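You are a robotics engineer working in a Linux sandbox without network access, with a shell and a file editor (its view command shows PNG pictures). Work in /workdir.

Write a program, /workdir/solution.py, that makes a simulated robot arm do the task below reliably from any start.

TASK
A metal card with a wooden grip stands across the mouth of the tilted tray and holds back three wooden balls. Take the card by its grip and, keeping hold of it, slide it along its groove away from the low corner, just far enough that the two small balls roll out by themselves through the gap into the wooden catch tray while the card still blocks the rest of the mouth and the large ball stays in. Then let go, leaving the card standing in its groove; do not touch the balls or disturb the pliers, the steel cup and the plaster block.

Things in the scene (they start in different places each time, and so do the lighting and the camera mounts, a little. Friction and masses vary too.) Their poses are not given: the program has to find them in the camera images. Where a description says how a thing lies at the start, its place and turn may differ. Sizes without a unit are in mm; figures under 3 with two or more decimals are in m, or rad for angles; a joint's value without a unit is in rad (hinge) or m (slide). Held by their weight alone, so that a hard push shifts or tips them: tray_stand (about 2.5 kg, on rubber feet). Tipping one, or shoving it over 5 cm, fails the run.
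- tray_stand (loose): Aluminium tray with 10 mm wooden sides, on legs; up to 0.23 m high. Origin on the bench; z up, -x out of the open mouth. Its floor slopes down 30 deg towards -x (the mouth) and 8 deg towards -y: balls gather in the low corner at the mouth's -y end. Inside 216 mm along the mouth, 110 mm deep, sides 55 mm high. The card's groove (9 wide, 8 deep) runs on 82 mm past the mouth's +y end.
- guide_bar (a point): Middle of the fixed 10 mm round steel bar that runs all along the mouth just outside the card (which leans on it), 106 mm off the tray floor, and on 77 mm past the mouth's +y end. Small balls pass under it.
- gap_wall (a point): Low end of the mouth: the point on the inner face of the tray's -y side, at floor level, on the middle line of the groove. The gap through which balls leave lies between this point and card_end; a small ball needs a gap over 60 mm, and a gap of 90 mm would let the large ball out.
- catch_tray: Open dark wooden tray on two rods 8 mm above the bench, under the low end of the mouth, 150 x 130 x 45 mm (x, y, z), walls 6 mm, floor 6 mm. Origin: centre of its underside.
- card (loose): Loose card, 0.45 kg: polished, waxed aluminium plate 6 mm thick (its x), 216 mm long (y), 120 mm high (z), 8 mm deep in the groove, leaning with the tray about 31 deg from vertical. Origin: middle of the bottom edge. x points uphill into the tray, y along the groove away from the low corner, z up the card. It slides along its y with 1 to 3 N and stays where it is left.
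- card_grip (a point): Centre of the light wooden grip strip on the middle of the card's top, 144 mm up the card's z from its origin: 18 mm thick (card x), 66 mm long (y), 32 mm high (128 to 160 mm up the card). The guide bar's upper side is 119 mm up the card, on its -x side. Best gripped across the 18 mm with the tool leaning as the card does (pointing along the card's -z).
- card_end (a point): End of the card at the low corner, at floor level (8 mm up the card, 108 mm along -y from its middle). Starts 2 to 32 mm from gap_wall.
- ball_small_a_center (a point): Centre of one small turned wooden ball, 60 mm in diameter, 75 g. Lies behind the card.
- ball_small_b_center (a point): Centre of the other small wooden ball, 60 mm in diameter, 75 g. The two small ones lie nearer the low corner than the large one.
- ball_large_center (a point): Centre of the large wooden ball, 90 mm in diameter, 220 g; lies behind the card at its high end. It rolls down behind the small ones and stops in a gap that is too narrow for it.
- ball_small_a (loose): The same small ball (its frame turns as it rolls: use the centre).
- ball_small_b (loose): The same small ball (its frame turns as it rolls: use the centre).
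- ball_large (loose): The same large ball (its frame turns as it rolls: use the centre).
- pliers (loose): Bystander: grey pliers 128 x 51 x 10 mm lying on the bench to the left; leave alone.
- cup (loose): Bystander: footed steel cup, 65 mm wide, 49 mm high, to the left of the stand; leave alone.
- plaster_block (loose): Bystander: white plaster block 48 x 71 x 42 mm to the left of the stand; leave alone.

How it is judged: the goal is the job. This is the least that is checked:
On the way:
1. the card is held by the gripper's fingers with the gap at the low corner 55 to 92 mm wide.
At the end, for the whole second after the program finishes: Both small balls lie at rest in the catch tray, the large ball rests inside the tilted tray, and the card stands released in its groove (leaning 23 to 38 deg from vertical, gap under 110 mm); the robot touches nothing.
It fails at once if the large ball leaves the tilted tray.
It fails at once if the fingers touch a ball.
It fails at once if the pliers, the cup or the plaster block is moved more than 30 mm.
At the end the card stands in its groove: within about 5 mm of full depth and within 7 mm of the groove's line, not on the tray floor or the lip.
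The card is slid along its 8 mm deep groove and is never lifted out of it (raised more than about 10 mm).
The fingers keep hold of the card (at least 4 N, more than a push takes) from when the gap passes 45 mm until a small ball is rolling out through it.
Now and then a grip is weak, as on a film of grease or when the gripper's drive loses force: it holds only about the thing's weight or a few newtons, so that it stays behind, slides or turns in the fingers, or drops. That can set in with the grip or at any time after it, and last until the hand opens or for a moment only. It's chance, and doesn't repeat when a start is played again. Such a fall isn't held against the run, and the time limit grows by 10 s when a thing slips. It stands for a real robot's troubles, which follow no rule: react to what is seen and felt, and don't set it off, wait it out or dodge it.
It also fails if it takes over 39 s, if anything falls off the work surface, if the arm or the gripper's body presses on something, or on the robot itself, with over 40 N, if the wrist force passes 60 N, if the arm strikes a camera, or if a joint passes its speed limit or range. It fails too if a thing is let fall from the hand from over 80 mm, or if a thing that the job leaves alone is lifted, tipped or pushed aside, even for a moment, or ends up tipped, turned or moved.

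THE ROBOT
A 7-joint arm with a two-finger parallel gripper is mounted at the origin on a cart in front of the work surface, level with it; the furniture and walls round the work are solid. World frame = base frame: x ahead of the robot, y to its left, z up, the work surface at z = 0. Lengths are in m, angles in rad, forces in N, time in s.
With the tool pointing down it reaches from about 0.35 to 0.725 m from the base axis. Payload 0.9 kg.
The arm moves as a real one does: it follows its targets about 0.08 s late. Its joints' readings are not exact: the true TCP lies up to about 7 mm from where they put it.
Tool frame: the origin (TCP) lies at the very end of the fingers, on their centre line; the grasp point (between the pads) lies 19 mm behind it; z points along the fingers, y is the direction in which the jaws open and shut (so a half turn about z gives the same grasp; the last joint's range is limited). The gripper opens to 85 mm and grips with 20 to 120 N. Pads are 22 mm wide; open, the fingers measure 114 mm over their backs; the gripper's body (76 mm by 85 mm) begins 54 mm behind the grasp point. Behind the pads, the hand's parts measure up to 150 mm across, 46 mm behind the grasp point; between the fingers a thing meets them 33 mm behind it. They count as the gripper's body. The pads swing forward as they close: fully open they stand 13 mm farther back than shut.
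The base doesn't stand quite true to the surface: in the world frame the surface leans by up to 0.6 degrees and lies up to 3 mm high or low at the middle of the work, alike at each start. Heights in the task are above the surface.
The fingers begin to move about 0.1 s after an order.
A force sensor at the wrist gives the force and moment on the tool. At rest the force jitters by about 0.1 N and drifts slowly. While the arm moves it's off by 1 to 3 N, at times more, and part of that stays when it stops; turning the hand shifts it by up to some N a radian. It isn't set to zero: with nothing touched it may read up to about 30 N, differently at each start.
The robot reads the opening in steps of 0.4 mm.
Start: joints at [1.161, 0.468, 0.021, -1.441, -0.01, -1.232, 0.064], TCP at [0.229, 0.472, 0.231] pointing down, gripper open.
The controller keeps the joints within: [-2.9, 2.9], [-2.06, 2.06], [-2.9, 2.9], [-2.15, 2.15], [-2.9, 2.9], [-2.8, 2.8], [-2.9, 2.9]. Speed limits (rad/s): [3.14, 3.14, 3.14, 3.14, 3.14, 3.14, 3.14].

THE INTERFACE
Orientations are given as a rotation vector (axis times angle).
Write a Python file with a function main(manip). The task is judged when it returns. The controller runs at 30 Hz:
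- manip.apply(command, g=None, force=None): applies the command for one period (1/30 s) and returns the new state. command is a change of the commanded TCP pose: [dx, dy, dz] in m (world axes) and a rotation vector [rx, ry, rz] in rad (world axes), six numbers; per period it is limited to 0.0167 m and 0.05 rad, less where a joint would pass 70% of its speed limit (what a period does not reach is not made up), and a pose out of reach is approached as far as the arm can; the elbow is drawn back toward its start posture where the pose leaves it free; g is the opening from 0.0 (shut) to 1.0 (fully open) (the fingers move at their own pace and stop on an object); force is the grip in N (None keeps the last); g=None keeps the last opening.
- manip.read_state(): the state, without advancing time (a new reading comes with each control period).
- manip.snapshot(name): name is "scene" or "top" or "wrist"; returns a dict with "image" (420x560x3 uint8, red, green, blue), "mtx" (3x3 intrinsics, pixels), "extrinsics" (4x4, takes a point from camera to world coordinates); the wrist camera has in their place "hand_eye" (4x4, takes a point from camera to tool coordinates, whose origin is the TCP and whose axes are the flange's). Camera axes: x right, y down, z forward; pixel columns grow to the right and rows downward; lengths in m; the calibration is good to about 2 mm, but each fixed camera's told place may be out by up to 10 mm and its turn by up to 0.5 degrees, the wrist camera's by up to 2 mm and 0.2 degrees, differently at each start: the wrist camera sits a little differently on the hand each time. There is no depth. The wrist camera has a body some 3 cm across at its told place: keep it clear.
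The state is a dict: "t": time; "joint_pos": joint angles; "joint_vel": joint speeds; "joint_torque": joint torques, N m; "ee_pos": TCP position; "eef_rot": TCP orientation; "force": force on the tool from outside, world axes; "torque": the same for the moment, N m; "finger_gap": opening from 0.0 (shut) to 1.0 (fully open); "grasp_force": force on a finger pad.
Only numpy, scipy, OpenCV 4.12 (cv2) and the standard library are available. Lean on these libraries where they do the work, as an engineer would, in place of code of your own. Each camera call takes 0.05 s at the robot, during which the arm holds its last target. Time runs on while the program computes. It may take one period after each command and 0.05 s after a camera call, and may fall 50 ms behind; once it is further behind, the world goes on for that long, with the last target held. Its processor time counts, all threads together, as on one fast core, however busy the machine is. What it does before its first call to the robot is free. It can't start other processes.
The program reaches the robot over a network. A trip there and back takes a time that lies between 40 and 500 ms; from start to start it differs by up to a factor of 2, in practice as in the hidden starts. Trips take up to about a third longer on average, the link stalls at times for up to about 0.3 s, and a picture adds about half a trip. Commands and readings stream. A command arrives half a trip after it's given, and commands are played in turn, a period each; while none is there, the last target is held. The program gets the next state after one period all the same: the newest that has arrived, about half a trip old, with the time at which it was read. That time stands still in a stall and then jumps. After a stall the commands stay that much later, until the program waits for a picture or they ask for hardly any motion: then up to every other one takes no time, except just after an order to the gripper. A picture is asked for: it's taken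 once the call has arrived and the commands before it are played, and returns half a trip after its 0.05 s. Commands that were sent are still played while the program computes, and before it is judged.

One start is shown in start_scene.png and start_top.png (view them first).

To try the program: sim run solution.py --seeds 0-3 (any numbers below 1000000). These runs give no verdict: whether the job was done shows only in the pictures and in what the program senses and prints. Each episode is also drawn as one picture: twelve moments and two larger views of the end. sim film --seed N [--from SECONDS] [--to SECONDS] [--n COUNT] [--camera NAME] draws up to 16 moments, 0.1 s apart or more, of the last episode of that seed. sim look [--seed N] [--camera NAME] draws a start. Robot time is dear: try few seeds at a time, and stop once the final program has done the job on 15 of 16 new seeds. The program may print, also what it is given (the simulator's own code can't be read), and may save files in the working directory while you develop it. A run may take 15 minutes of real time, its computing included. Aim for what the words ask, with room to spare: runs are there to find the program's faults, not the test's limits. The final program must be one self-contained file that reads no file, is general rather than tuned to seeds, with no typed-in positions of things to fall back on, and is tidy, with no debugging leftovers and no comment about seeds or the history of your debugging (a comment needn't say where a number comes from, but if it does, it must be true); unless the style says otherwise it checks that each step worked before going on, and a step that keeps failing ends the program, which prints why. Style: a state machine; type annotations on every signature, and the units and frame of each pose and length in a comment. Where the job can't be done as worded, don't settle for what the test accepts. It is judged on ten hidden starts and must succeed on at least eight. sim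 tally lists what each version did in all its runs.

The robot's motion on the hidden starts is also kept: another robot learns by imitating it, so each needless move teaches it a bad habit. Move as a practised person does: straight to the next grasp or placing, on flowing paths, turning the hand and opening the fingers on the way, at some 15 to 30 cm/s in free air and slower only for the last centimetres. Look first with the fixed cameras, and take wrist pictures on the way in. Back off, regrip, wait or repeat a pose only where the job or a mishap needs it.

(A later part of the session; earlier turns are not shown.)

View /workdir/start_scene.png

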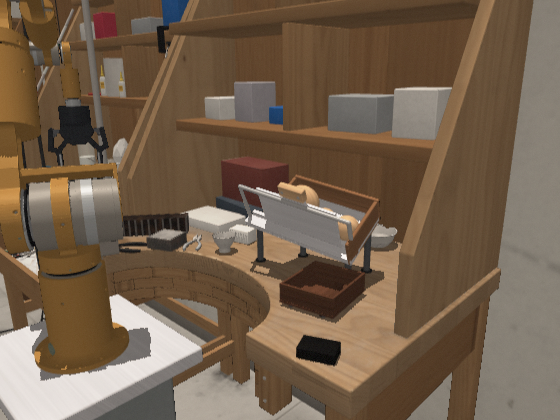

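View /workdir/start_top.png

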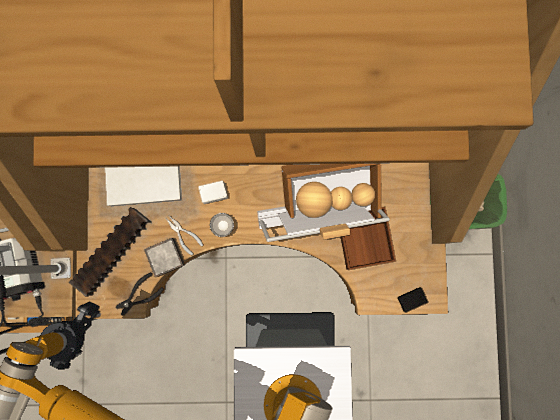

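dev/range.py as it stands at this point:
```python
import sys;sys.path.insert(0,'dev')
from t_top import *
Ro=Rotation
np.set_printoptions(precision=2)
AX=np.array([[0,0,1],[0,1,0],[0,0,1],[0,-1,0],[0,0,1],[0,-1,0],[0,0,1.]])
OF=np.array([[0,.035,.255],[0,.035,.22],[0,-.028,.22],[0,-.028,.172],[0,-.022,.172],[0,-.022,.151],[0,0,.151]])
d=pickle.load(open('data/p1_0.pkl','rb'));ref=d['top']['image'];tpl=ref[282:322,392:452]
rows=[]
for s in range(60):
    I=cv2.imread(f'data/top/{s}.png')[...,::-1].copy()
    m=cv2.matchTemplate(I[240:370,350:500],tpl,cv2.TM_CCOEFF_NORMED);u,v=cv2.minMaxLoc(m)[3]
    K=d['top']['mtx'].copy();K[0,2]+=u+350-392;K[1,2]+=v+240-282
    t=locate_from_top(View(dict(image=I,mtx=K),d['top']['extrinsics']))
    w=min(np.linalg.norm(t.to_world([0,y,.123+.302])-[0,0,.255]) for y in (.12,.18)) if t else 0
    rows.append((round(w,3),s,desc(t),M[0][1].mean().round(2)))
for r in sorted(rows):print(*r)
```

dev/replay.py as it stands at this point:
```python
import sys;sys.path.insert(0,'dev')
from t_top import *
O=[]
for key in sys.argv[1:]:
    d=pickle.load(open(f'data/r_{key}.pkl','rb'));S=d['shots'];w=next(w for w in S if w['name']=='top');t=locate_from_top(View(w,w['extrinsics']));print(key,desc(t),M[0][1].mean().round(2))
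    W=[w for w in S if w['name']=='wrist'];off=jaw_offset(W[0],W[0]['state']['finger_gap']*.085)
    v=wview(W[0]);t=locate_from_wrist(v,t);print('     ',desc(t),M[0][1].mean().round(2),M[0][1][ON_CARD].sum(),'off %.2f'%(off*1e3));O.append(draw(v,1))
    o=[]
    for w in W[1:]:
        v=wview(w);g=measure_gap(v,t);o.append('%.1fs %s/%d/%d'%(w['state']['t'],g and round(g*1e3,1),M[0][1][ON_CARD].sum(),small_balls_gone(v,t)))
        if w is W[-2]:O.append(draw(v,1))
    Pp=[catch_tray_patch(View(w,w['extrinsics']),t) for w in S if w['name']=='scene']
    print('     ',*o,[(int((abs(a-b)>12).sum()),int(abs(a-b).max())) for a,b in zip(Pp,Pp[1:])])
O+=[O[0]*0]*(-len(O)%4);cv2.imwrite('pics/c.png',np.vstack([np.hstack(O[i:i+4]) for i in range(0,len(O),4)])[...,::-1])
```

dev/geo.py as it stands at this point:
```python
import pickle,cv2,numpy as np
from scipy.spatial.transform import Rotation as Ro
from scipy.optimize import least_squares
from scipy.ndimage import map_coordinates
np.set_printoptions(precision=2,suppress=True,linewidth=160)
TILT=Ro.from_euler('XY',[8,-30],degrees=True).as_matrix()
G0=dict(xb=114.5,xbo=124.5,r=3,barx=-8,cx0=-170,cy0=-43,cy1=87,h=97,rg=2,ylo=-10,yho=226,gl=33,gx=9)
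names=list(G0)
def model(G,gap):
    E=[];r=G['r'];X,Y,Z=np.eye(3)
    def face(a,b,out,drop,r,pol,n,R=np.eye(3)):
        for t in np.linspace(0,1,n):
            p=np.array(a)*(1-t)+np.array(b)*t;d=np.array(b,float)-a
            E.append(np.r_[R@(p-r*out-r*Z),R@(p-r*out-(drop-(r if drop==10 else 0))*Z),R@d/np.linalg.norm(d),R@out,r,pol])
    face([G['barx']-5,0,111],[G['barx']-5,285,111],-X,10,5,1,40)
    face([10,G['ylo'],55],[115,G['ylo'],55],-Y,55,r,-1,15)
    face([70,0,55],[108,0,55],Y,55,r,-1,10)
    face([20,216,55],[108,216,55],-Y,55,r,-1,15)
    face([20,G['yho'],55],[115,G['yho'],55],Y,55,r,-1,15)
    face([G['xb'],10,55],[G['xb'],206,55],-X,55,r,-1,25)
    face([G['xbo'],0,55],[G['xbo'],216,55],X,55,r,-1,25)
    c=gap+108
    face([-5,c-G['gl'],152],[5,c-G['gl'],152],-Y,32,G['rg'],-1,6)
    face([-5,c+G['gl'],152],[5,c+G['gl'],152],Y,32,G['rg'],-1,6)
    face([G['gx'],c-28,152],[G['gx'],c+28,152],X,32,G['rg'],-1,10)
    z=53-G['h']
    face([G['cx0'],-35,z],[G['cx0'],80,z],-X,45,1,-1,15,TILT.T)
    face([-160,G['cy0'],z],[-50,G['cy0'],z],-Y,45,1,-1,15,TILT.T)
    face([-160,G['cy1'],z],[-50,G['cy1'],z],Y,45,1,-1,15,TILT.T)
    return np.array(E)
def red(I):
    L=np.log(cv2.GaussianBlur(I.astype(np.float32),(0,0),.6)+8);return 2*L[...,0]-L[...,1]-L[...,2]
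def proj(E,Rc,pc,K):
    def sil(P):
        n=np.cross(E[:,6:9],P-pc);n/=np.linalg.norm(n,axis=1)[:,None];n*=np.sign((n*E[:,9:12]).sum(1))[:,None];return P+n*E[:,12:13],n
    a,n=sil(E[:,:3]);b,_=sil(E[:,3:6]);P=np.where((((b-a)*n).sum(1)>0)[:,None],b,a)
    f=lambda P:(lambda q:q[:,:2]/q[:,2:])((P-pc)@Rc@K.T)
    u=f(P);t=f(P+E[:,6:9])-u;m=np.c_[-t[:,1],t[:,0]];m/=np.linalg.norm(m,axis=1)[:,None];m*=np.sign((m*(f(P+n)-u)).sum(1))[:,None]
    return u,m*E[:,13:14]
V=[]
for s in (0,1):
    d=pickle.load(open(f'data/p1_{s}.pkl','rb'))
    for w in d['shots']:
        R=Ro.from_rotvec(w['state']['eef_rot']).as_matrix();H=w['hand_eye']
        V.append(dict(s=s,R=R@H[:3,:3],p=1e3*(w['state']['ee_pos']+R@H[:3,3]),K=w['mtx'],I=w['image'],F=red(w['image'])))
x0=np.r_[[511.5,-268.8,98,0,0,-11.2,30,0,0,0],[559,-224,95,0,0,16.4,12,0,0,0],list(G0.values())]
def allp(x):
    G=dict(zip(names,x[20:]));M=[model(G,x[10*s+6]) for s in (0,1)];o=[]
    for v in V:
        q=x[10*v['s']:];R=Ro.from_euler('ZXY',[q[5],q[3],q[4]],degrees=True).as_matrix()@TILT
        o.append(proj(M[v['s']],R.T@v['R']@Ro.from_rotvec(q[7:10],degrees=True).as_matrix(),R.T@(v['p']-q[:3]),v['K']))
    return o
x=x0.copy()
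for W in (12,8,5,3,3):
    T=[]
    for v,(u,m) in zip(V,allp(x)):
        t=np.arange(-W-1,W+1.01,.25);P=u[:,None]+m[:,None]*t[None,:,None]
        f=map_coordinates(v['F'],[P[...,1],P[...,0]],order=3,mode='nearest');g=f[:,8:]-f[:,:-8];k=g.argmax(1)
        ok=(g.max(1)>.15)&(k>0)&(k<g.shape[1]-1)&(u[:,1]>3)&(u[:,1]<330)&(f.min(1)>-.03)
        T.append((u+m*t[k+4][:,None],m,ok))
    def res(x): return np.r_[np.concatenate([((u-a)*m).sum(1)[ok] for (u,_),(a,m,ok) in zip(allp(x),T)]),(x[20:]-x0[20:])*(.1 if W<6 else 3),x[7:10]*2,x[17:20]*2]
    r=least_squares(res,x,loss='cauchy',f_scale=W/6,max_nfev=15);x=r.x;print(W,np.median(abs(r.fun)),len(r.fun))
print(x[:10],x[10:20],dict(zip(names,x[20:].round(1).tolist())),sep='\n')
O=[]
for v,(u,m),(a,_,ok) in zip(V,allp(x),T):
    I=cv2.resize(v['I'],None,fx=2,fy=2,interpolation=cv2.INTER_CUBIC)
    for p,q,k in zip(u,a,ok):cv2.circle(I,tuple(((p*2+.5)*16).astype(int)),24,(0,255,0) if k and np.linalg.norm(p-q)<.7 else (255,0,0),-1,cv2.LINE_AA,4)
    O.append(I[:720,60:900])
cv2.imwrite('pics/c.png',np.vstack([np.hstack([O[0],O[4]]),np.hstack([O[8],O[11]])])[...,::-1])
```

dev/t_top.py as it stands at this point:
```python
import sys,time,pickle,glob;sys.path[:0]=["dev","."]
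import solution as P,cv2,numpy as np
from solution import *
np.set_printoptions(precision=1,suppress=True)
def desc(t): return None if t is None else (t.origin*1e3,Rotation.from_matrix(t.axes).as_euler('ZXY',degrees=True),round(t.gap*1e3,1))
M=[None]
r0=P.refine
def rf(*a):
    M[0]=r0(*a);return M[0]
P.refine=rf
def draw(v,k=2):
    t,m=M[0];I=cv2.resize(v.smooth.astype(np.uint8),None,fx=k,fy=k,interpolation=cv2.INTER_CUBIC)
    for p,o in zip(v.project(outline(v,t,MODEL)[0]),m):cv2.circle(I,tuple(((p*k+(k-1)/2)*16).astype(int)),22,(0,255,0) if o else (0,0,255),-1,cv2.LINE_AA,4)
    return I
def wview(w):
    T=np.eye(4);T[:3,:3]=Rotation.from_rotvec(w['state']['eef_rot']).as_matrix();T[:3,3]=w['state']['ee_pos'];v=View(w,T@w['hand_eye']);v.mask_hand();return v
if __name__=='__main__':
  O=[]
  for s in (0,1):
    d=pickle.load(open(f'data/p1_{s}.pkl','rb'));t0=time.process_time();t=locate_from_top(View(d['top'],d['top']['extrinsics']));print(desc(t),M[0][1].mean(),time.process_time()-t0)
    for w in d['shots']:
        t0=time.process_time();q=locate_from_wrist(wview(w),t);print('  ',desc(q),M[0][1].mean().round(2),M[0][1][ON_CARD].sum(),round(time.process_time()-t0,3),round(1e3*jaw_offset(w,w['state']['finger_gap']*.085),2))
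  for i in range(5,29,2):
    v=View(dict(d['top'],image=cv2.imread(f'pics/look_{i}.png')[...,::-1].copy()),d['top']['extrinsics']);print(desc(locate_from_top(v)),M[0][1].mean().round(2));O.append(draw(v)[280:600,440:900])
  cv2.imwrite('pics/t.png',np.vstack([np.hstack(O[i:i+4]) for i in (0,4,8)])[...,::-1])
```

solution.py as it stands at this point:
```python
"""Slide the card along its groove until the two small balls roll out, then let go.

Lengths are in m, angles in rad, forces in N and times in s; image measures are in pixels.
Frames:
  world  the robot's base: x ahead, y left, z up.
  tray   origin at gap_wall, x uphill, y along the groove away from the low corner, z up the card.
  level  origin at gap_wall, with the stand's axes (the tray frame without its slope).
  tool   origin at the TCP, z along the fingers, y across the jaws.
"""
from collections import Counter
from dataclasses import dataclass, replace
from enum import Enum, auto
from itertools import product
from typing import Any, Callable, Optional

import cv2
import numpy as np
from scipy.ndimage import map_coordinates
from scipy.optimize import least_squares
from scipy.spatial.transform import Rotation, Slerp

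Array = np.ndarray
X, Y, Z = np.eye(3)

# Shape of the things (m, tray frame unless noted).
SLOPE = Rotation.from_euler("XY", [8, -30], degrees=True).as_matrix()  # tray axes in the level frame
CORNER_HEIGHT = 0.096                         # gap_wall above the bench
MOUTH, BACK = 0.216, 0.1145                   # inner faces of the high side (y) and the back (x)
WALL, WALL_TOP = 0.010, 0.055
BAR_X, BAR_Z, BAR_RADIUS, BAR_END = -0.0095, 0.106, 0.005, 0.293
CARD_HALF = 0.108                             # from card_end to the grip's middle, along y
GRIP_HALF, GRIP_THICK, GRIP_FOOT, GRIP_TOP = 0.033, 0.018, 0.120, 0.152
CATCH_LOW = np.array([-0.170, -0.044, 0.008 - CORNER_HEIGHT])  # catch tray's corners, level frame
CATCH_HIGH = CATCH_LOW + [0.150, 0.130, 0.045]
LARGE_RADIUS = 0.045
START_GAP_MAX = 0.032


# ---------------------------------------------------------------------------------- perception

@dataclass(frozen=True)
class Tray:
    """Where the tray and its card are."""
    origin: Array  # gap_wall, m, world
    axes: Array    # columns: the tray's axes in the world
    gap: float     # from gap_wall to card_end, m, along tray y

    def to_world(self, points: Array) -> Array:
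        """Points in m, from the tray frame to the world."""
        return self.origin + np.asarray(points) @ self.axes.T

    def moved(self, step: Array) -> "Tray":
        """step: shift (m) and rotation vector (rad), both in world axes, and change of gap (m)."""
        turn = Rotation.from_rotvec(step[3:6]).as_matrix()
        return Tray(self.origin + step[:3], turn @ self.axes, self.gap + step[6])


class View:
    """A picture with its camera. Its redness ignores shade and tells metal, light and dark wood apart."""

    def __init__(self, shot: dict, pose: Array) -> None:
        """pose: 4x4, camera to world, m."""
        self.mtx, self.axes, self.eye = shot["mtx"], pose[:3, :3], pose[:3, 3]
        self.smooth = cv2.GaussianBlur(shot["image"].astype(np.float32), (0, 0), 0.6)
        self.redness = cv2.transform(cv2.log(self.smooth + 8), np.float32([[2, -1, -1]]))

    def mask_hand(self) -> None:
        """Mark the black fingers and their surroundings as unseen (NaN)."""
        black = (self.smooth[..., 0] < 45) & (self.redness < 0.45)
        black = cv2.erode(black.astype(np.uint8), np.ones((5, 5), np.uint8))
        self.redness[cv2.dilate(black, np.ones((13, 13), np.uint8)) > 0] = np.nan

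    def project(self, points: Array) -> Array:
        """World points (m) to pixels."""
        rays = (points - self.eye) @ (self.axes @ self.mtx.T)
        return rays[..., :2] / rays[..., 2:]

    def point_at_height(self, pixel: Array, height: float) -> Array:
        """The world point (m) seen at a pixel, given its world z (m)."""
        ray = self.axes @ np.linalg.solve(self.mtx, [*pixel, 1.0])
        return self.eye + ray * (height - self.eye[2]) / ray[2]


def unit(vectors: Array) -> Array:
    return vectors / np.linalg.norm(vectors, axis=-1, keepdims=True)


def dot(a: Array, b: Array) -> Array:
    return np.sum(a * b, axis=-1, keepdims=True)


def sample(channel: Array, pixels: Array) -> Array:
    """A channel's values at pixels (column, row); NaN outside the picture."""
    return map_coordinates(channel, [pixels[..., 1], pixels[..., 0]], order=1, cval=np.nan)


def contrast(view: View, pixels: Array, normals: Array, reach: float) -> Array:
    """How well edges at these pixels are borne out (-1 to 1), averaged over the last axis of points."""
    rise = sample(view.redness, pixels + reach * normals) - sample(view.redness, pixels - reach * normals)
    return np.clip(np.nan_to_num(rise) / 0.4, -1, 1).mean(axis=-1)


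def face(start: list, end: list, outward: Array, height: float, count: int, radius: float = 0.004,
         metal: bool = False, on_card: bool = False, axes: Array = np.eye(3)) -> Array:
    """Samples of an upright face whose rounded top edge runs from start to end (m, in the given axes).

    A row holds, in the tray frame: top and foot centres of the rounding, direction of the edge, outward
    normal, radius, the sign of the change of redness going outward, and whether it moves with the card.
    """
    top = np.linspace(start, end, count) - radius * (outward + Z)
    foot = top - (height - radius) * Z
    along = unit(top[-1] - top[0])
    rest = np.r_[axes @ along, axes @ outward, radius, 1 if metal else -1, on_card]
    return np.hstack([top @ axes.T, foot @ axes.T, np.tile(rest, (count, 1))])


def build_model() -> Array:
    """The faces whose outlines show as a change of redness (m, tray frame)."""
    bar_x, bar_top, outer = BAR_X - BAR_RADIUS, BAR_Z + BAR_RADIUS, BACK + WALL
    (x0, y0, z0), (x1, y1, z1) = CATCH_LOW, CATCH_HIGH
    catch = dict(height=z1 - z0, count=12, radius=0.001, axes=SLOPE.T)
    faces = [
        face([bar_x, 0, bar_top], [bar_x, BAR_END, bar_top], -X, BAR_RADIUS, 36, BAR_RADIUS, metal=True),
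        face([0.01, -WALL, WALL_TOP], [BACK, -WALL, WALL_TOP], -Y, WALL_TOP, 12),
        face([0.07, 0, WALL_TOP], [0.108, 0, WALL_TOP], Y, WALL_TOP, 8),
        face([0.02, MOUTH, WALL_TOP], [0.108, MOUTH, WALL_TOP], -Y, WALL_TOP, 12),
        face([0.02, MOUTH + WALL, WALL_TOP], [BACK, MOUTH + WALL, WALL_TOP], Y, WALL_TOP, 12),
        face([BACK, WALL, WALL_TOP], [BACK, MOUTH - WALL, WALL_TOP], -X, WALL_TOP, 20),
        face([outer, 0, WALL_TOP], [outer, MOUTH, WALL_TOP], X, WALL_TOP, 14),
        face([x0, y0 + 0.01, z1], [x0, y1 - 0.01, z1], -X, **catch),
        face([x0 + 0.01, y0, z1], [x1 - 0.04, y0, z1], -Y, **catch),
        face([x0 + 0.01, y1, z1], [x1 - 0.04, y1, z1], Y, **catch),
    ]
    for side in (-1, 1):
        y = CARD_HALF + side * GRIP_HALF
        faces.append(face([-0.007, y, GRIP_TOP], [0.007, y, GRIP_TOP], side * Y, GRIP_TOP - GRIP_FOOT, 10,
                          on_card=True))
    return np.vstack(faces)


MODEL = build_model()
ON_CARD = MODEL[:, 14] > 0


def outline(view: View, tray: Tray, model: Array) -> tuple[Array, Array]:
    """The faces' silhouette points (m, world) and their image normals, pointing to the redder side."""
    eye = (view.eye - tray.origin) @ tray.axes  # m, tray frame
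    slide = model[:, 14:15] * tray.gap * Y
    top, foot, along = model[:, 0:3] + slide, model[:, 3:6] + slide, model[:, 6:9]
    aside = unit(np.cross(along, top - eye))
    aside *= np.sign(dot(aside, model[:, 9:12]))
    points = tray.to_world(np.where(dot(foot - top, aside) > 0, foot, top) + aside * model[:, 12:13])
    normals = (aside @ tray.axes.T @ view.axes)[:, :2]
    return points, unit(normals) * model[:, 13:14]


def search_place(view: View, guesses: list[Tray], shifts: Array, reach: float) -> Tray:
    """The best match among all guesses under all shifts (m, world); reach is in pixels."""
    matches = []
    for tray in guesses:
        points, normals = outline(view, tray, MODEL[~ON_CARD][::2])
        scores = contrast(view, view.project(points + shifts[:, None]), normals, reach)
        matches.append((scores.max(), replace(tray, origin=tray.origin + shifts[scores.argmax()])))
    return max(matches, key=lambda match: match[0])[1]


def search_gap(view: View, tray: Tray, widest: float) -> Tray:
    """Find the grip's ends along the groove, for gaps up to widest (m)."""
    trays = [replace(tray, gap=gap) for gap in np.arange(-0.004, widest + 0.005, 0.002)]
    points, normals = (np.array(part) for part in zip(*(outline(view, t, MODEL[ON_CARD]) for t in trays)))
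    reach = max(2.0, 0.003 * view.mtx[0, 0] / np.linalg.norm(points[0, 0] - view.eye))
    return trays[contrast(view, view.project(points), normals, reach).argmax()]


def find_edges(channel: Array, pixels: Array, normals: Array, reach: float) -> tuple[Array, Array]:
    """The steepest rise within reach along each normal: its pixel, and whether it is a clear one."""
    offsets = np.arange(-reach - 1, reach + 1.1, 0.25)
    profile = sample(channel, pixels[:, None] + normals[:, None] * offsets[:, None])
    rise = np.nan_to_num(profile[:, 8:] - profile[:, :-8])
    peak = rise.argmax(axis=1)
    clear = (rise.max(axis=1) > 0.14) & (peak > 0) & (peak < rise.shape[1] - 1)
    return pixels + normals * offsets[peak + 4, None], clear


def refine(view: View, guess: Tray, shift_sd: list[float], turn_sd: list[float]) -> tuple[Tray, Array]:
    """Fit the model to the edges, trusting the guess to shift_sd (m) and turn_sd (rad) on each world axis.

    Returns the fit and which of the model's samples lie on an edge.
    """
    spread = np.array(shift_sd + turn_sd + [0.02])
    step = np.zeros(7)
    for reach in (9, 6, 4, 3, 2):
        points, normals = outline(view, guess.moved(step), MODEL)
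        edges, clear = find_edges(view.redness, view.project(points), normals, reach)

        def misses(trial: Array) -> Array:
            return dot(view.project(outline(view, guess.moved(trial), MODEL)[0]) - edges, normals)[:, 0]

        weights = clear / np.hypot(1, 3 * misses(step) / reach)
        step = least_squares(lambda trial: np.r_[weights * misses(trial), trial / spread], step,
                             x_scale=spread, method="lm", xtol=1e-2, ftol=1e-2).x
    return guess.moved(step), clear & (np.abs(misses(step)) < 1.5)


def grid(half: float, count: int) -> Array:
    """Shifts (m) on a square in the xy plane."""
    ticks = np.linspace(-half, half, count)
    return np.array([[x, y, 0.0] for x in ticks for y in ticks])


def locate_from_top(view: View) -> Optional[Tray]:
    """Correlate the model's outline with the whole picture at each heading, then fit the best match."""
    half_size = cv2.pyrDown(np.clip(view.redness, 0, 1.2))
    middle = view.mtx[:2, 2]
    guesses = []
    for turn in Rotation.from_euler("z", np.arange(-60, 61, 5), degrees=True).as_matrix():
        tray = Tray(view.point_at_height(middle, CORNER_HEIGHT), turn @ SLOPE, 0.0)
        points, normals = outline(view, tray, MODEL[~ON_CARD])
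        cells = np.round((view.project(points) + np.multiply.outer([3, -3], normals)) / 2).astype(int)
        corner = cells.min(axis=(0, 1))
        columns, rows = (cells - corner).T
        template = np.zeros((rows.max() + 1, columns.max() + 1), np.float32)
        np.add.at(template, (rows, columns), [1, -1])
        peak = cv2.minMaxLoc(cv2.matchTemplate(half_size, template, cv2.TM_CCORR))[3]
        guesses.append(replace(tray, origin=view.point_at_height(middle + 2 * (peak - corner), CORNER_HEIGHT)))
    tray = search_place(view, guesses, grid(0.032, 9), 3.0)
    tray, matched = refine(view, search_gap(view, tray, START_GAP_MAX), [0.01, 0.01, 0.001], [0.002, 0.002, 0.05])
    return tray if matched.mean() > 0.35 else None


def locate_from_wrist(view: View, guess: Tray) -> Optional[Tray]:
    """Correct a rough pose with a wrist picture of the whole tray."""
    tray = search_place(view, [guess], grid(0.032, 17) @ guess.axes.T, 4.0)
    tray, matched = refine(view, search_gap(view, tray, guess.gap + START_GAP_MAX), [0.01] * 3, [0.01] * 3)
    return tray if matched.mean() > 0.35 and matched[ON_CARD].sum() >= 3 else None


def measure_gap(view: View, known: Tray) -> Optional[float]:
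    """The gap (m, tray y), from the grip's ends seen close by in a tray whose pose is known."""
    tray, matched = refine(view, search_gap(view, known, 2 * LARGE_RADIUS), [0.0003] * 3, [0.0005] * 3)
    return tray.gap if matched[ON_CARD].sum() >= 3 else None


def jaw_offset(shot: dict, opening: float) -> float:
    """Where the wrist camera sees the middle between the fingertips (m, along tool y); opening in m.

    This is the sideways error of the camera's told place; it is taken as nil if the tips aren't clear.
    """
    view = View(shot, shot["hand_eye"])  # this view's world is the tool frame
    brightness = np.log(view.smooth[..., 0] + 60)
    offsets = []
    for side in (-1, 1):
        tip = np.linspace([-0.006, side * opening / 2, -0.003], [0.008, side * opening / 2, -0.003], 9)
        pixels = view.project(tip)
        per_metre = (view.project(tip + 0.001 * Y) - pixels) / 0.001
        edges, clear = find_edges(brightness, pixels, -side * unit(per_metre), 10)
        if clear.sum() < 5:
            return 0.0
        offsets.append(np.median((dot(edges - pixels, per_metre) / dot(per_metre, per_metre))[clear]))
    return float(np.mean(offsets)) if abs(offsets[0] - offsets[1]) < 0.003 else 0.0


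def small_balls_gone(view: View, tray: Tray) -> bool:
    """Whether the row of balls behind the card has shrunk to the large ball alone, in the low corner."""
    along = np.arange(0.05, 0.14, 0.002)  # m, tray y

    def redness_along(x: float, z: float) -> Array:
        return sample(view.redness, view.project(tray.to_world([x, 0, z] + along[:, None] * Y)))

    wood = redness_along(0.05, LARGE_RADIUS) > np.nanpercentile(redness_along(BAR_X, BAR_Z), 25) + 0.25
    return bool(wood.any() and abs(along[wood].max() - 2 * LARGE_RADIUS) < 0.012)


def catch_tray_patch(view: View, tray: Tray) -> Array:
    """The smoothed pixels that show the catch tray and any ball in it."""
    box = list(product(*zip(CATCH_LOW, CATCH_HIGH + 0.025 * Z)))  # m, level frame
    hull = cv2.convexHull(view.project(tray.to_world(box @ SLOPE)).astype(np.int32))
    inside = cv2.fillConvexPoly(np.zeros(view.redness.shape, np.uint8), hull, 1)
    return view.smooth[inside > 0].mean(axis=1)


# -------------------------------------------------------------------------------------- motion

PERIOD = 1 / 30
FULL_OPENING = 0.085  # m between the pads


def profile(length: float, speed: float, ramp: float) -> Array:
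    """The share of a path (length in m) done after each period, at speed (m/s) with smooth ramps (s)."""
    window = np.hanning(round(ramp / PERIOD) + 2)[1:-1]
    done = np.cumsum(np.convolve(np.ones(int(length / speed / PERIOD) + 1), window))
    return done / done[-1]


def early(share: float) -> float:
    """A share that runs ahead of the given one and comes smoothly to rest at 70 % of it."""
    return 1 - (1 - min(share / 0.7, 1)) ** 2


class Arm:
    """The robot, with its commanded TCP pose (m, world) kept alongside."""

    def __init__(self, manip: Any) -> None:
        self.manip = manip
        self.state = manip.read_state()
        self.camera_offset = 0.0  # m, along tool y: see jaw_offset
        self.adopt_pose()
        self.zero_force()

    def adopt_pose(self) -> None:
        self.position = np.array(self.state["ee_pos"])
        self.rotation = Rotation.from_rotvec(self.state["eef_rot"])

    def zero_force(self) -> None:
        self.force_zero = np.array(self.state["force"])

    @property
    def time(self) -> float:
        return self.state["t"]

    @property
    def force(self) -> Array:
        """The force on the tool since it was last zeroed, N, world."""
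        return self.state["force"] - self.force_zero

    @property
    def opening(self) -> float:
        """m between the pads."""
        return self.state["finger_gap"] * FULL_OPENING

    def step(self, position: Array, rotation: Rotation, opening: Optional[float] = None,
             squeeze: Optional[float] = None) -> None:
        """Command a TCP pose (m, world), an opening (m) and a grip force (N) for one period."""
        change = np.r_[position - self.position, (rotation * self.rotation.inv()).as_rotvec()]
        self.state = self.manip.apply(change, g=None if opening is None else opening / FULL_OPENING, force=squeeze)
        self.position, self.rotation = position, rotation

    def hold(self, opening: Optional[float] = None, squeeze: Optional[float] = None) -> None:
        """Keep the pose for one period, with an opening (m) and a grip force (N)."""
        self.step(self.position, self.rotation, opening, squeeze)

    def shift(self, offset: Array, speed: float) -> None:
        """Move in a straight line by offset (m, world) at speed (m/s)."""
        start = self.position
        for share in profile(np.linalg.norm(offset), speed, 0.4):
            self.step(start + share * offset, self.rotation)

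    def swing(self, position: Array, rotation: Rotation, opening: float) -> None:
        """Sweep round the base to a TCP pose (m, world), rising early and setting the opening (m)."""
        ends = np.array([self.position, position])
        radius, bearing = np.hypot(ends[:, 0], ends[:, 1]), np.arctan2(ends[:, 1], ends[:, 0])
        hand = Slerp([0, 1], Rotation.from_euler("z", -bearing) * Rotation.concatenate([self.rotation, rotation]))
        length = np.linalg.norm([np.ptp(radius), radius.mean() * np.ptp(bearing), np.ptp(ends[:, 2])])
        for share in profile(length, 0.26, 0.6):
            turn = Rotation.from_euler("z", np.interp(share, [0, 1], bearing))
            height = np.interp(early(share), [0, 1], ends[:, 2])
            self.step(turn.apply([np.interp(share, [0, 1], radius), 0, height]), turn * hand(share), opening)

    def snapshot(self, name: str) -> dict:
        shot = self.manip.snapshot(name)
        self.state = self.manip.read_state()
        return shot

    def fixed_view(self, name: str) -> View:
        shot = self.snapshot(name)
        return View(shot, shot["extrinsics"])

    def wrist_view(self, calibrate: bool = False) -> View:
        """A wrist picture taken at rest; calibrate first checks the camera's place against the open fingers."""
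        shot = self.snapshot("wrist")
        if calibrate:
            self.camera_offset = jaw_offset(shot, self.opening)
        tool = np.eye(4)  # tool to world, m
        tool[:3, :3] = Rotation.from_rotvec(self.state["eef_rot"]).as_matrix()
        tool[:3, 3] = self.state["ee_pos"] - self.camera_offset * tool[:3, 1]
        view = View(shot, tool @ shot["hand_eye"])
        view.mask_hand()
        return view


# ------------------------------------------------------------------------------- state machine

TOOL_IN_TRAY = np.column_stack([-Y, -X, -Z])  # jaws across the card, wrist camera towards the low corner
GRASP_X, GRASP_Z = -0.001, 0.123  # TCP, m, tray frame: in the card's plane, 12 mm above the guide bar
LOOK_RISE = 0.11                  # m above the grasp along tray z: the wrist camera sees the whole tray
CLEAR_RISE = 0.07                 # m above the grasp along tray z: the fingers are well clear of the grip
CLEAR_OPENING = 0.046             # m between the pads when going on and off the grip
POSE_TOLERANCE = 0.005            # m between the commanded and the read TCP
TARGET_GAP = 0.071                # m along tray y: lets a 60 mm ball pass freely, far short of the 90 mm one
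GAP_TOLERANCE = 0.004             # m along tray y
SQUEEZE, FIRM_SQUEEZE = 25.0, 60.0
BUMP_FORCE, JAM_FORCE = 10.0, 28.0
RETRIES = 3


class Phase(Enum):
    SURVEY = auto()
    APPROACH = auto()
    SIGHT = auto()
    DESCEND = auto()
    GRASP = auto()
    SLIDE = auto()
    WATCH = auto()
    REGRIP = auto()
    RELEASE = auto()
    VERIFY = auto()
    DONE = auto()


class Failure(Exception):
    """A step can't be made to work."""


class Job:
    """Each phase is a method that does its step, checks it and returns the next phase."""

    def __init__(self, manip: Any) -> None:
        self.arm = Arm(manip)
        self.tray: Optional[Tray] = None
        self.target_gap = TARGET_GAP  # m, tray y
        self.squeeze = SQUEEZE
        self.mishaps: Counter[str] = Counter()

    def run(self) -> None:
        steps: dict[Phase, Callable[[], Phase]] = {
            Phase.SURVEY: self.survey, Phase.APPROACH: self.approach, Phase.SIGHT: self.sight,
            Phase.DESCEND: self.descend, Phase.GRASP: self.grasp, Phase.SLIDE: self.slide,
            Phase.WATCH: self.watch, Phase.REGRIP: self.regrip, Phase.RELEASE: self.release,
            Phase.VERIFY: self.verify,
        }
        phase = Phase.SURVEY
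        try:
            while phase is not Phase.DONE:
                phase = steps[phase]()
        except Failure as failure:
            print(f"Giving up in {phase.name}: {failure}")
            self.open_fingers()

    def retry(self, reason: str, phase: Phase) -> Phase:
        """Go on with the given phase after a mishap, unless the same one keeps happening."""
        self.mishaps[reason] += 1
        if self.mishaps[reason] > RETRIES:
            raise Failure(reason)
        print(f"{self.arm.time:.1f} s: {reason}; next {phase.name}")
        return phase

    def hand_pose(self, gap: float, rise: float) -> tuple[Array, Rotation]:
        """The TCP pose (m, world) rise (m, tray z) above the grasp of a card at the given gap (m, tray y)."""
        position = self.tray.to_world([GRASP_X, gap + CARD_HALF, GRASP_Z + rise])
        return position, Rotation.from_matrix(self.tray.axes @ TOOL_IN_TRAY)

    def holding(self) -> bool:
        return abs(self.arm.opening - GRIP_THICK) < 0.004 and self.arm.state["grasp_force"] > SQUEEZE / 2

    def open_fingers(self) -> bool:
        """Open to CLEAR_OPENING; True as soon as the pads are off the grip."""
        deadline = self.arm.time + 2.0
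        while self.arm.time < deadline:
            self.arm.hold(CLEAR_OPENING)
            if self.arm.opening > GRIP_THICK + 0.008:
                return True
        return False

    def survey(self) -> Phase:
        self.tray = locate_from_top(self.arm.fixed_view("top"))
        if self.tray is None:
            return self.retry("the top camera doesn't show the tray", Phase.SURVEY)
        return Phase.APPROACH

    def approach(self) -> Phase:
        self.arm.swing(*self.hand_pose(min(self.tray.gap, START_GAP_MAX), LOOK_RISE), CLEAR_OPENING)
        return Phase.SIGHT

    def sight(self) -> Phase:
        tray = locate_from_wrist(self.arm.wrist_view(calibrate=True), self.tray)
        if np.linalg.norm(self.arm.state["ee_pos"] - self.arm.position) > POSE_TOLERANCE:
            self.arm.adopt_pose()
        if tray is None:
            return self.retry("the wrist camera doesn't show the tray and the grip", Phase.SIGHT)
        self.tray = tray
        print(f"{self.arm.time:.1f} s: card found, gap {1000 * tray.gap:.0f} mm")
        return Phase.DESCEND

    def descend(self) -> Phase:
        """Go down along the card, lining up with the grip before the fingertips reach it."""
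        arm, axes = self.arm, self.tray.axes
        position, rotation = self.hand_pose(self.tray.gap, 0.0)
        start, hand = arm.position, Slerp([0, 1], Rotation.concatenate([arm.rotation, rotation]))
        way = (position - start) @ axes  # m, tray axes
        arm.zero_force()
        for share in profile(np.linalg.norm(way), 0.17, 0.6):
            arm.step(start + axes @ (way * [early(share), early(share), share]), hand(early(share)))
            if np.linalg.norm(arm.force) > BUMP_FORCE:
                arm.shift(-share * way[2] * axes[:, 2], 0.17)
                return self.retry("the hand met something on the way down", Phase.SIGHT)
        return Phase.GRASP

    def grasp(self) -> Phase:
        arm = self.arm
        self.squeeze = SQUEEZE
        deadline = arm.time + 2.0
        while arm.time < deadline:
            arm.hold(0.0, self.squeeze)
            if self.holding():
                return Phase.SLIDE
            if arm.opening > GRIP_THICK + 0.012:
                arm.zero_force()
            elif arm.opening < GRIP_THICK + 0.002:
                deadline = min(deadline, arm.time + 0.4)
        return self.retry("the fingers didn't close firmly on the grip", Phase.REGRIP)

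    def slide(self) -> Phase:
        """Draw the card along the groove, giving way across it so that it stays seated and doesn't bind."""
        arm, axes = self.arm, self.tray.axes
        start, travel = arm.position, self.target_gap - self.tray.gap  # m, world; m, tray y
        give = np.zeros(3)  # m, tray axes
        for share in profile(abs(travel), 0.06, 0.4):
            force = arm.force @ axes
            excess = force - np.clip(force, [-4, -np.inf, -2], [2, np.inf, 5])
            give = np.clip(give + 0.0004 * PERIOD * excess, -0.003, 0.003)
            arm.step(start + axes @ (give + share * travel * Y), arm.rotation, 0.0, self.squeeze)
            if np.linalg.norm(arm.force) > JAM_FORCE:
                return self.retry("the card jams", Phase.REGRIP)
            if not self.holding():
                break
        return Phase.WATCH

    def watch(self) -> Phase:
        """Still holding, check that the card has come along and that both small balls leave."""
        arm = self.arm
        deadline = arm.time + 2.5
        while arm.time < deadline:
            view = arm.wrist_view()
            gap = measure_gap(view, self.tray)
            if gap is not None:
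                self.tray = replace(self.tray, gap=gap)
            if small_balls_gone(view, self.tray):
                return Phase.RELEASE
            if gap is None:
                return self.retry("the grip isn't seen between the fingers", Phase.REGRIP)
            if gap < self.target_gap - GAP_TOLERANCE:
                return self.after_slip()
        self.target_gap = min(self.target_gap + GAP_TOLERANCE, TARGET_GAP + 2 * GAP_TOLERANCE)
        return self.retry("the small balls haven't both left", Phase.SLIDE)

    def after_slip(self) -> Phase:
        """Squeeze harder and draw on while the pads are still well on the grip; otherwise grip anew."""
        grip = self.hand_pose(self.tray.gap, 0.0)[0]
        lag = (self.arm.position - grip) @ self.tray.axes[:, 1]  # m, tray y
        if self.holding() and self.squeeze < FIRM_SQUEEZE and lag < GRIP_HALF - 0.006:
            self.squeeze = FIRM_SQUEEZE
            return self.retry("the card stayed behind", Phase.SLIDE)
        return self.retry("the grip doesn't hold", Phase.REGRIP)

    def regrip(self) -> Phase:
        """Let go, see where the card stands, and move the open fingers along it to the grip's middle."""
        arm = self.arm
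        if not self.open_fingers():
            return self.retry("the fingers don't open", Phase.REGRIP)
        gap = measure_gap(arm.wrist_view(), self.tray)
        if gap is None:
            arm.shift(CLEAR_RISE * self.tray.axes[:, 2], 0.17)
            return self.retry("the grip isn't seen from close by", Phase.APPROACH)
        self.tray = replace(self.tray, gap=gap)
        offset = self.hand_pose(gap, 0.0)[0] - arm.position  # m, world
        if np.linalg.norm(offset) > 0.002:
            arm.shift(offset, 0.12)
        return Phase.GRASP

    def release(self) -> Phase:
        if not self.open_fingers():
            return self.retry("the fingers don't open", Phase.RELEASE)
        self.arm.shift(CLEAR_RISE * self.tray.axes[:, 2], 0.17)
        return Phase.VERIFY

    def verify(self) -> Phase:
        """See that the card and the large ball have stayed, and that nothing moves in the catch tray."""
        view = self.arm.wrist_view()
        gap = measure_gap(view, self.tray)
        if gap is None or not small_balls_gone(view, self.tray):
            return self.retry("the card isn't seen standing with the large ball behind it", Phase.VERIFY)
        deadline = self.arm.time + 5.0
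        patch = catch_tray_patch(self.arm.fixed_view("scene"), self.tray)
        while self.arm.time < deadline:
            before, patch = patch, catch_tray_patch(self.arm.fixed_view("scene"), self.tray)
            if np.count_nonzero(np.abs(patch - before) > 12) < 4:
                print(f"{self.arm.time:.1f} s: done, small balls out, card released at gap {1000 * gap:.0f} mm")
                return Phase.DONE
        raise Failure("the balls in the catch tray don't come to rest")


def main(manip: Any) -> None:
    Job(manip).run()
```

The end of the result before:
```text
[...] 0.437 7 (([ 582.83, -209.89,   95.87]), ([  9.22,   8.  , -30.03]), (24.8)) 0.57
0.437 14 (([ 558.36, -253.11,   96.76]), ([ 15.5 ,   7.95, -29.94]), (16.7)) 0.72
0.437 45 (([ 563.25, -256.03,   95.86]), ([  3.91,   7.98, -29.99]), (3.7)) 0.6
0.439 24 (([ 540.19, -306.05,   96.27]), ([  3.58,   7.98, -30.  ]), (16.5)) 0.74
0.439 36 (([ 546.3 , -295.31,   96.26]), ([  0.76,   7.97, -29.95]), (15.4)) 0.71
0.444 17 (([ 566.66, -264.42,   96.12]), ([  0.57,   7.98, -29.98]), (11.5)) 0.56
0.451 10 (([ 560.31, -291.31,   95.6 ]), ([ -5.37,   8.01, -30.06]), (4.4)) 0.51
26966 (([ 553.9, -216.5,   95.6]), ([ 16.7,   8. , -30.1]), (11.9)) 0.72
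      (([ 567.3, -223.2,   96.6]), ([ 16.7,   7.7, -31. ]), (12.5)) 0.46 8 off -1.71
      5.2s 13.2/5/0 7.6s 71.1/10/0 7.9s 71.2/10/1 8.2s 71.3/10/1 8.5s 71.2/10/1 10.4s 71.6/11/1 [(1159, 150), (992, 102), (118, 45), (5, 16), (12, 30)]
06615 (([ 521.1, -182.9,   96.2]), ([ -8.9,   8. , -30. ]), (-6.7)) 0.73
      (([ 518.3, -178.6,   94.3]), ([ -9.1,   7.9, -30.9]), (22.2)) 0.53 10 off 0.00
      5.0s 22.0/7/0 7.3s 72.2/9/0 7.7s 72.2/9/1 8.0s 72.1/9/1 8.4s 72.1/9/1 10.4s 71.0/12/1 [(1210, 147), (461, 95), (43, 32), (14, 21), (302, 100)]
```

```bash
cd /workdir; python3 - <<'E'
s=open('dev/geo.py').read()
def R(a,b):
    global s
    assert a in s,a
    s=s.replace(a,b)
R("gx=9)","gx=7.5,gx0=-10.5,lip=-27,cardx=1.5)");R("barx=-8","barx=-9.5");R("r=3,","r=4,");R("rg=2","rg=4")
R("    c=gap+108\n","""    c=gap+108
    face([G['lip'],100,0],[G['lip'],285,0],-X,6,1,1,25)
    face([G['gx0'],c-28,152],[G['gx0'],c+28,152],-X,32,G['rg'],-1,10)
    face([G['cardx'],gap+2,112],[G['cardx'],gap+70,112],X,2,.5,1,10)
""")
a=s.index("V=[]");b=s.index("x=x0.copy()")
s=s[:a]+'''V=[];X0=[]
for f,idx,q in (('p1_0',(0,1,4),[510.5,-267,96,0,-1,-10.7,28.3]),('p1_1',(0,1,4),[564,-230,95,0,-1,17.2,14]),('r_26966',(2,),[567,-223,96.6,-.3,-1,16.7,12.5]),('r_06615',(2,),[518.3,-178.6,94.3,0,-1,-9.1,22])):
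    d=pickle.load(open(f'data/{f}.pkl','rb'))
    for i in idx:
        w=d['shots'][i];R=Ro.from_rotvec(w['state']['eef_rot']).as_matrix();H=w['hand_eye']
        V.append(dict(R=R@H[:3,:3],p=1e3*(w['state']['ee_pos']+R@H[:3,3]),K=w['mtx'],I=w['image'],F=red(w['image'])));X0+=q
n=len(X0);x0=np.r_[X0,list(G0.values())]
def allp(x):
    G=dict(zip(names,x[n:]));o=[];M0=model(G,0);M1=model(G,1)-M0
    for i,v in enumerate(V):
        q=x[7*i:];R=Ro.from_euler('ZXY',[q[5],q[3],q[4]],degrees=True).as_matrix()@TILT
        o.append(proj(M0+M1*q[6],R.T@v['R'],R.T@(v['p']-q[:3]),v['K']))
    return o
PW=np.array([{'lip':.01,'r':10,'rg':10,'cx0':.1,'cy0':.1,'cy1':.1,'h':.3}.get(k,1) for k in names])
'''+s[b:]
R("(x[20:]-x0[20:])*(.1 if W<6 else 3),x[7:10]*2,x[17:20]*2","(x[n:]-x0[n:])*PW");R("(12,8,5,3,3)","(5,4,3,2,2)")
R("print(x[:10],x[10:20],dict(zip(names,x[20:]","print(x[:n].reshape(-1,7),dict(zip(names,x[n:]")
R("np.vstack([np.hstack([O[0],O[4]]),np.hstack([O[8],O[11]])])","np.hstack(O[-2:])");R("I[:720,60:900]","I[:720,180:1020]")
open('dev/geo3.py','w').write(s)
E
OMP_NUM_THREADS=1 python3 dev/geo3.py
```

View /workdir/pics/c.png

```text
5 0.17769814346213525 1315
4 0.2000072899617935 1353
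3 0.20495681628272439 1336
2 0.21383701362873644 1322
2 0.22427640255437115 1320
[[ 508.4  -265.92   97.74   -0.32   -0.43  -10.88   27.83]
 [ 508.4  -265.67   97.83   -0.32   -0.39  -10.99   27.85]
 [ 508.09 -267.36   97.56   -0.46   -0.35  -10.91   27.99]
 [ 561.04 -230.31   95.95   -0.6    -0.29   17.01   13.63]
 [ 561.07 -230.55   96.95   -0.8    -0.05   16.95   13.5 ]
 [ 561.9  -230.8    96.85   -0.71   -0.22   16.89   13.42]
 [ 565.33 -224.29   97.65    0.2    -0.52   17.24   14.09]
 [ 516.09 -178.85   95.58    0.39   -0.54   -8.44   22.89]]
{'xb': 115.7, 'xbo': 124.5, 'r': 4.0, 'barx': -9.5, 'cx0': -167.8, 'cy0': -40.5, 'cy1': 86.0, 'h': 90.9, 'rg': 4.0, 'ylo': -8.6, 'yho': 224.2, 'gl': 31.8, 'gx': 6.8, 'gx0': -10.7, 'lip': -30.4, 'cardx': 1.8}
```

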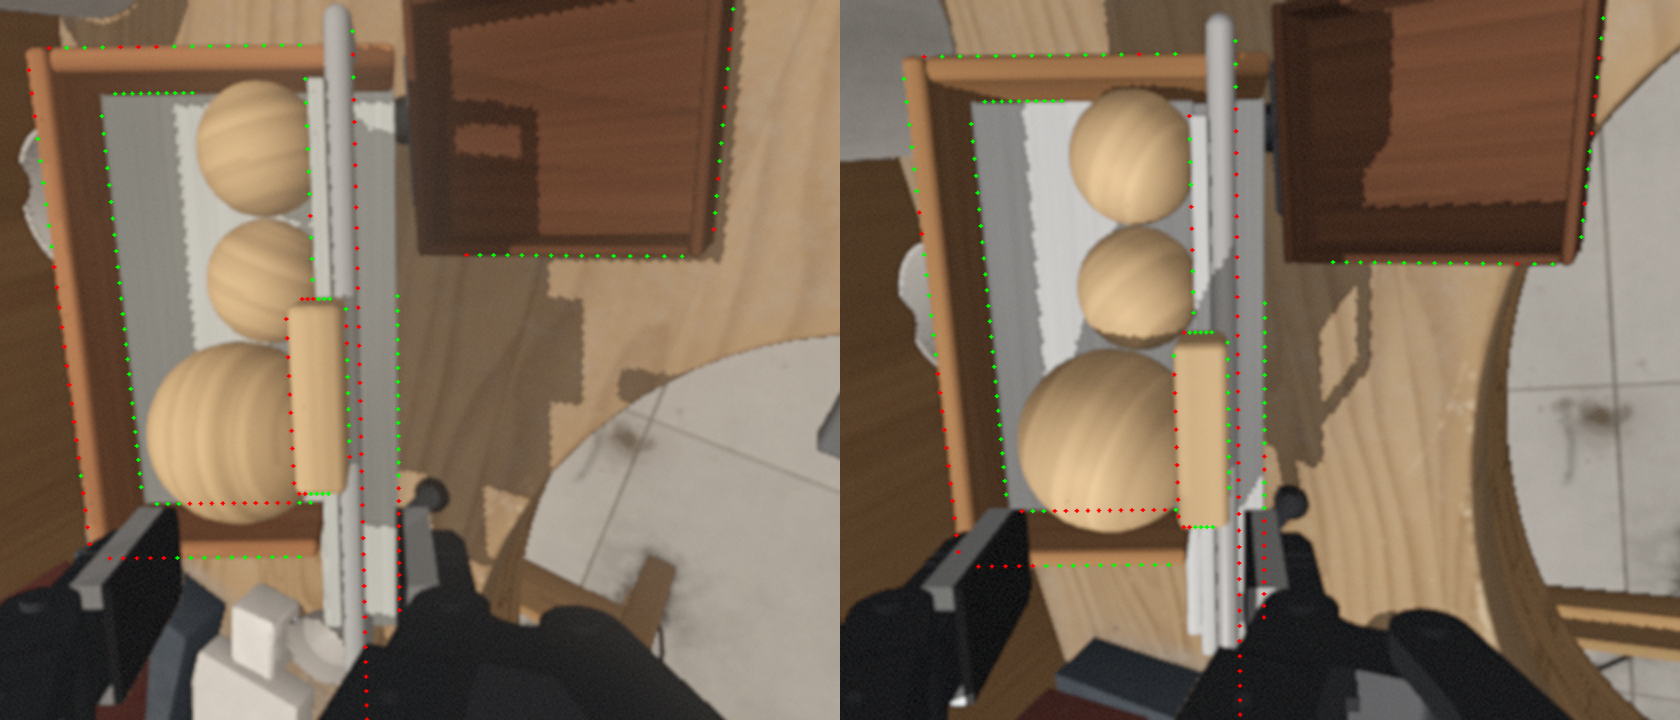

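```bash
cd /workdir; python3 - <<'E'
s=open('solution.py').read()
def R(a,b):
    global s
    assert a in s,a
    s=s.replace(a,b)
def B(a,b,new):
    global s
    i=s.index(a);j=s.index(b,i);s=s[:i]+new+s[j:]
B("# Shape of the things","LARGE_RADIUS =",'''# Shape of the things (m, tray frame unless noted): as described, or as measured in wrist pictures.
SLOPE = Rotation.from_euler("XY", [8, -30], degrees=True).as_matrix()  # tray axes in the level frame
CORNER_HEIGHT = 0.096                         # gap_wall above the bench
MOUTH, BACK = 0.216, 0.1157                   # inner faces of the high side (y) and the back (x)
WALL, WALL_TOP = 0.0086, 0.055                # apparent thickness, height
LIP_X, LIP_THICK = -0.0304, 0.006             # the floor's edge outside the groove
BAR_X, BAR_Z, BAR_RADIUS, BAR_END = -0.0095, 0.106, 0.005, 0.293
CARD_X = -0.0015                              # the card's middle plane when it leans on the bar
CARD_HALF = 0.108                             # from card_end to the grip's middle, along y
GRIP_HALF, GRIP_THICK, GRIP_FOOT, GRIP_TOP = 0.032, 0.018, 0.120, 0.152
CATCH_HIGH = np.array([-0.018, 0.086, -0.038])  # the catch tray's corners, level frame
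CATCH_LOW = np.array([-0.168, -0.042, -0.083])
''')
B("def build_model","def outline",'''def build_models() -> tuple[Array, Array]:
    """The faces (m, tray frame) whose outlines show as a change of redness to the top and the wrist camera."""
    bar_x, bar_top, outer = BAR_X - BAR_RADIUS, BAR_Z + BAR_RADIUS, BACK + WALL
    (x0, y0, z0), (x1, y1, z1) = CATCH_LOW, CATCH_HIGH
    catch = dict(height=z1 - z0, count=12, radius=0.001, axes=SLOPE.T)
    both = [
        face([0.01, -WALL, WALL_TOP], [BACK, -WALL, WALL_TOP], -Y, WALL_TOP, 12),
        face([0.07, 0, WALL_TOP], [0.108, 0, WALL_TOP], Y, WALL_TOP, 8),
        face([0.02, MOUTH, WALL_TOP], [0.108, MOUTH, WALL_TOP], -Y, WALL_TOP, 12),
        face([0.02, MOUTH + WALL, WALL_TOP], [BACK, MOUTH + WALL, WALL_TOP], Y, WALL_TOP, 12),
        face([x0, y0 + 0.01, z1], [x0, y1 - 0.01, z1], -X, **catch),
        face([x0 + 0.01, y1, z1], [x1 - 0.04, y1, z1], Y, **catch),
    ]
    top = [
        face([bar_x, 0, bar_top], [bar_x, BAR_END, bar_top], -X, BAR_RADIUS, 36, BAR_RADIUS, metal=True),
        face([x0 + 0.01, y0, z1], [x1 - 0.04, y0, z1], -Y, **catch),
    ]
    near, far, side = CARD_HALF - GRIP_HALF, CARD_HALF + GRIP_HALF, CARD_X - GRIP_THICK / 2
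    grip = dict(height=GRIP_TOP - GRIP_FOOT, count=10, on_card=True)
    wrist = [
        face([LIP_X, 0.01, 0], [LIP_X, MOUTH, 0], -X, LIP_THICK, 24, 0.001, metal=True),
        face([BACK, 0.01, WALL_TOP], [BACK, MOUTH - 0.01, WALL_TOP], -X, WALL_TOP, 24),
        face([outer, 0, WALL_TOP], [outer, MOUTH, WALL_TOP], X, WALL_TOP, 10),
        face([side, near + 0.005, GRIP_TOP], [side, far - 0.005, GRIP_TOP], -X, **grip),
        face([side + 0.003, near, GRIP_TOP], [0, near, GRIP_TOP], -Y, **grip),
        face([side + 0.003, far, GRIP_TOP], [0, far, GRIP_TOP], Y, **grip),
    ]
    return np.vstack(both + top), np.vstack(both + wrist)


TOP_MODEL, WRIST_MODEL = build_models()
ON_CARD = WRIST_MODEL[:, 14] > 0
GRIP_ENDS = ON_CARD & (WRIST_MODEL[:, 10] != 0)


''')
R("def search_place(view: View, guesses","def search_place(view: View, model: Array, guesses");R("MODEL[~ON_CARD][::2]","model[::2]")
R('''tray: Tray, widest: float) -> Tray:
    """Find the grip's ends along the groove, for gaps up to widest (m)."""''','''tray: Tray) -> Tray:
    """Find the grip's ends anywhere along the groove."""''')
R("widest + 0.005","0.095");R("outline(view, t, MODEL[ON_CARD])","outline(view, t, WRIST_MODEL[GRIP_ENDS])")
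R("def refine(view: View, guess","def refine(view: View, model: Array, guess");R("(step), MODEL)","(step), model)");R("(trial), MODEL)","(trial), model)")
R("turn @ SLOPE, 0.0)","turn @ SLOPE, START_GAP_MAX / 2)");R("outline(view, tray, MODEL[~ON_CARD])","outline(view, tray, TOP_MODEL)")
B("        peak = cv2.minMaxLoc(cv2","def jaw_offset",'''        scores = cv2.matchTemplate(half_size, template, cv2.TM_CCORR)
        for _ in range(3):
            peak = cv2.minMaxLoc(scores)[3]
            cv2.circle(scores, peak, 8, 0.0, -1)
            guesses.append(replace(tray, origin=view.point_at_height(middle + 2 * (peak - corner), CORNER_HEIGHT)))
    tray = search_place(view, TOP_MODEL, guesses, grid(0.024, 7), 3.0)
    tray, matched = refine(view, TOP_MODEL, tray, [0.01, 0.01, 0.001], [0.002, 0.002, 0.05])
    return tray if matched.mean() > 0.4 else None


def locate_from_wrist(view: View, guess: Tray) -> Optional[Tray]:
    """Correct a rough pose, and find the card, with a wrist picture of the whole tray."""
    tray = search_place(view, WRIST_MODEL[~ON_CARD], [guess], grid(0.036, 19) @ guess.axes.T, 4.0)
    tray, _ = refine(view, WRIST_MODEL[~ON_CARD], tray, [0.01] * 3, [0.01, 0.01, 0.03])
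    tray, matched = refine(view, WRIST_MODEL, search_gap(view, tray), [0.01] * 3, [0.01] * 3)
    return tray if matched.mean() > 0.4 and matched[GRIP_ENDS].sum() >= 5 else None


def measure_gap(view: View, known: Tray) -> Optional[float]:
    """The gap (m, tray y), from the grip's ends seen close by in a tray whose pose is known."""
    tray, matched = refine(view, WRIST_MODEL, search_gap(view, known), [0.0003] * 3, [0.0005] * 3)
    return tray.gap if matched[GRIP_ENDS].sum() >= 5 else None


''')
R("> 12) < 4:","> 12) < 20:")
open('solution.py','w').write(s)
E
sed -i 's/M\[0\]=r0(\*a);/M[0]=r0(*a);M.append(a[1]);/; s/outline(v,t,MODEL)/outline(v,t,M[-1])/' dev/t_top.py; sed -i 's/ON_CARD/GRIP_ENDS/g' dev/replay.py
for s in $(seq 60 139); do f=$(sim look --seed $s --camera top | awk '{print $2}'); mv $f data/top/$s.png; done; sed -i 's/range(60)/range(140)/' dev/range.py
OMP_NUM_THREADS=1 python3 dev/range.py | sed 's/array//g;s/np.float64//g' > /tmp/r.txt; head -12 /tmp/r.txt; awk '{print $NF, $0}' /tmp/r.txt | sort -n | head -10;  python3 dev/replay.py 26966 06615| sed 's/array//g;s/np.float64//g'
```

```text
0 71 None 0.37
0.364 18 (([ 469.22, -222.07,   95.83]), ([ -6.19,   7.99, -29.95]), (16.0)) 0.84
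0.366 54 (([ 486.28, -182.92,   95.59]), ([ -3.15,   8.02, -29.99]), (16.0)) 0.77
0.367 107 (([ 479.9 , -199.64,   96.19]), ([ -5.06,   7.95, -29.94]), (16.0)) 0.84
0.373 56 (([ 489.24, -231.74,   95.59]), ([  4.92,   8.02, -30.  ]), (16.0)) 0.8
0.374 75 (([ 488.18, -194.41,   95.51]), ([ -6.62,   8.01, -29.99]), (16.0)) 0.86
0.375 16 (([ 496.09, -207.09,   95.68]), ([ -1.16,   8.  , -29.98]), (16.0)) 0.84
0.376 102 (([ 497.78, -165.3 ,   95.83]), ([ -5.56,   7.99, -30.  ]), (16.0)) 0.84
0.381 60 (([ 499.5 , -227.95,   96.53]), ([  2.82,   7.93, -29.96]), (16.0)) 0.78
0.382 48 (([ 493.01, -244.18,   95.6 ]), ([ 10.36,   8.02, -29.99]), (16.0)) 0.75
0.386 8 (([ 525.98, -182.5 ,   95.81]), ([ 13.  ,   8.  , -29.95]), (16.0)) 0.8
0.387 65 (([ 495.4 , -248.07,   95.78]), ([ -4.13,   8.  , -30.  ]), (16.0)) 0.87
0.37 0 71 None 0.37
0.65 0.445 134 (([ 597.14, -194.02,   96.48]), ([ 12.24,   7.93, -29.94]), (16.0)) 0.65
0.66 0.451 10 (([ 559.06, -291.05,   95.7 ]), ([ -5.66,   8.01, -30.01]), (16.0)) 0.66
0.66 0.465 72 (([ 552.  , -341.29,   95.74]), ([ -8.41,   8.02, -30.05]), (16.0)) 0.66
0.66 0.471 82 (([ 615.9 , -224.49,   95.71]), ([ 17.37,   8.02, -30.03]), (16.0)) 0.66
0.67 0.395 42 (([ 503.93, -258.14,   96.31]), ([  8.25,   7.95, -29.94]), (16.0)) 0.67
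0.67 0.453 90 (([ 575.67, -258.91,   96.14]), ([ -3.44,   7.95, -30.  ]), (16.0)) 0.67
0.69 0.416 69 (([ 575.18, -132.92,   95.86]), ([ 10.87,   7.97, -30.  ]), (16.0)) 0.69
0.69 0.425 98 (([ 565.09, -161.04,   95.73]), ([ -1.45,   7.99, -30.  ]), (16.0)) 0.69
0.7 0.41 138 (([ 561.88, -168.04,   95.9 ]), ([ 15.96,   8.  , -29.97]), (16.0)) 0.7
26966 (([ 553.3, -216.6,   95.9]), ([ 16.7,   8. , -30. ]), (16.0)) 0.83
      (([ 565.7, -224.3,   97.4]), ([ 17.3,   8.1, -30.6]), (14.1)) 0.81 20 off -1.71
      5.2s 13.6/10/0 7.6s 71.5/9/0 7.9s 71.8/9/1 8.2s 71.8/9/1 8.5s 71.8/9/1 10.4s 72.1/17/1 [(1158, 150), (1003, 102), (118, 45), (5, 16), (12, 30)]
06615 (([ 519.7, -183. ,   96.3]), ([ -9.1,   8. , -30. ]), (16.0)) 0.85
      (([ 516.2, -178.9,   95.4]), ([ -8.4,   8.3, -30.7]), (22.8)) 0.87 20 off 0.00
      5.0s 22.2/10/0 7.3s 71.8/10/0 7.7s 71.9/10/1 8.0s 71.9/9/1 8.4s 71.9/9/1 10.4s 71.1/19/1 [(1216, 147), (461, 95), (48, 32), (14, 21), (308, 100)]
```

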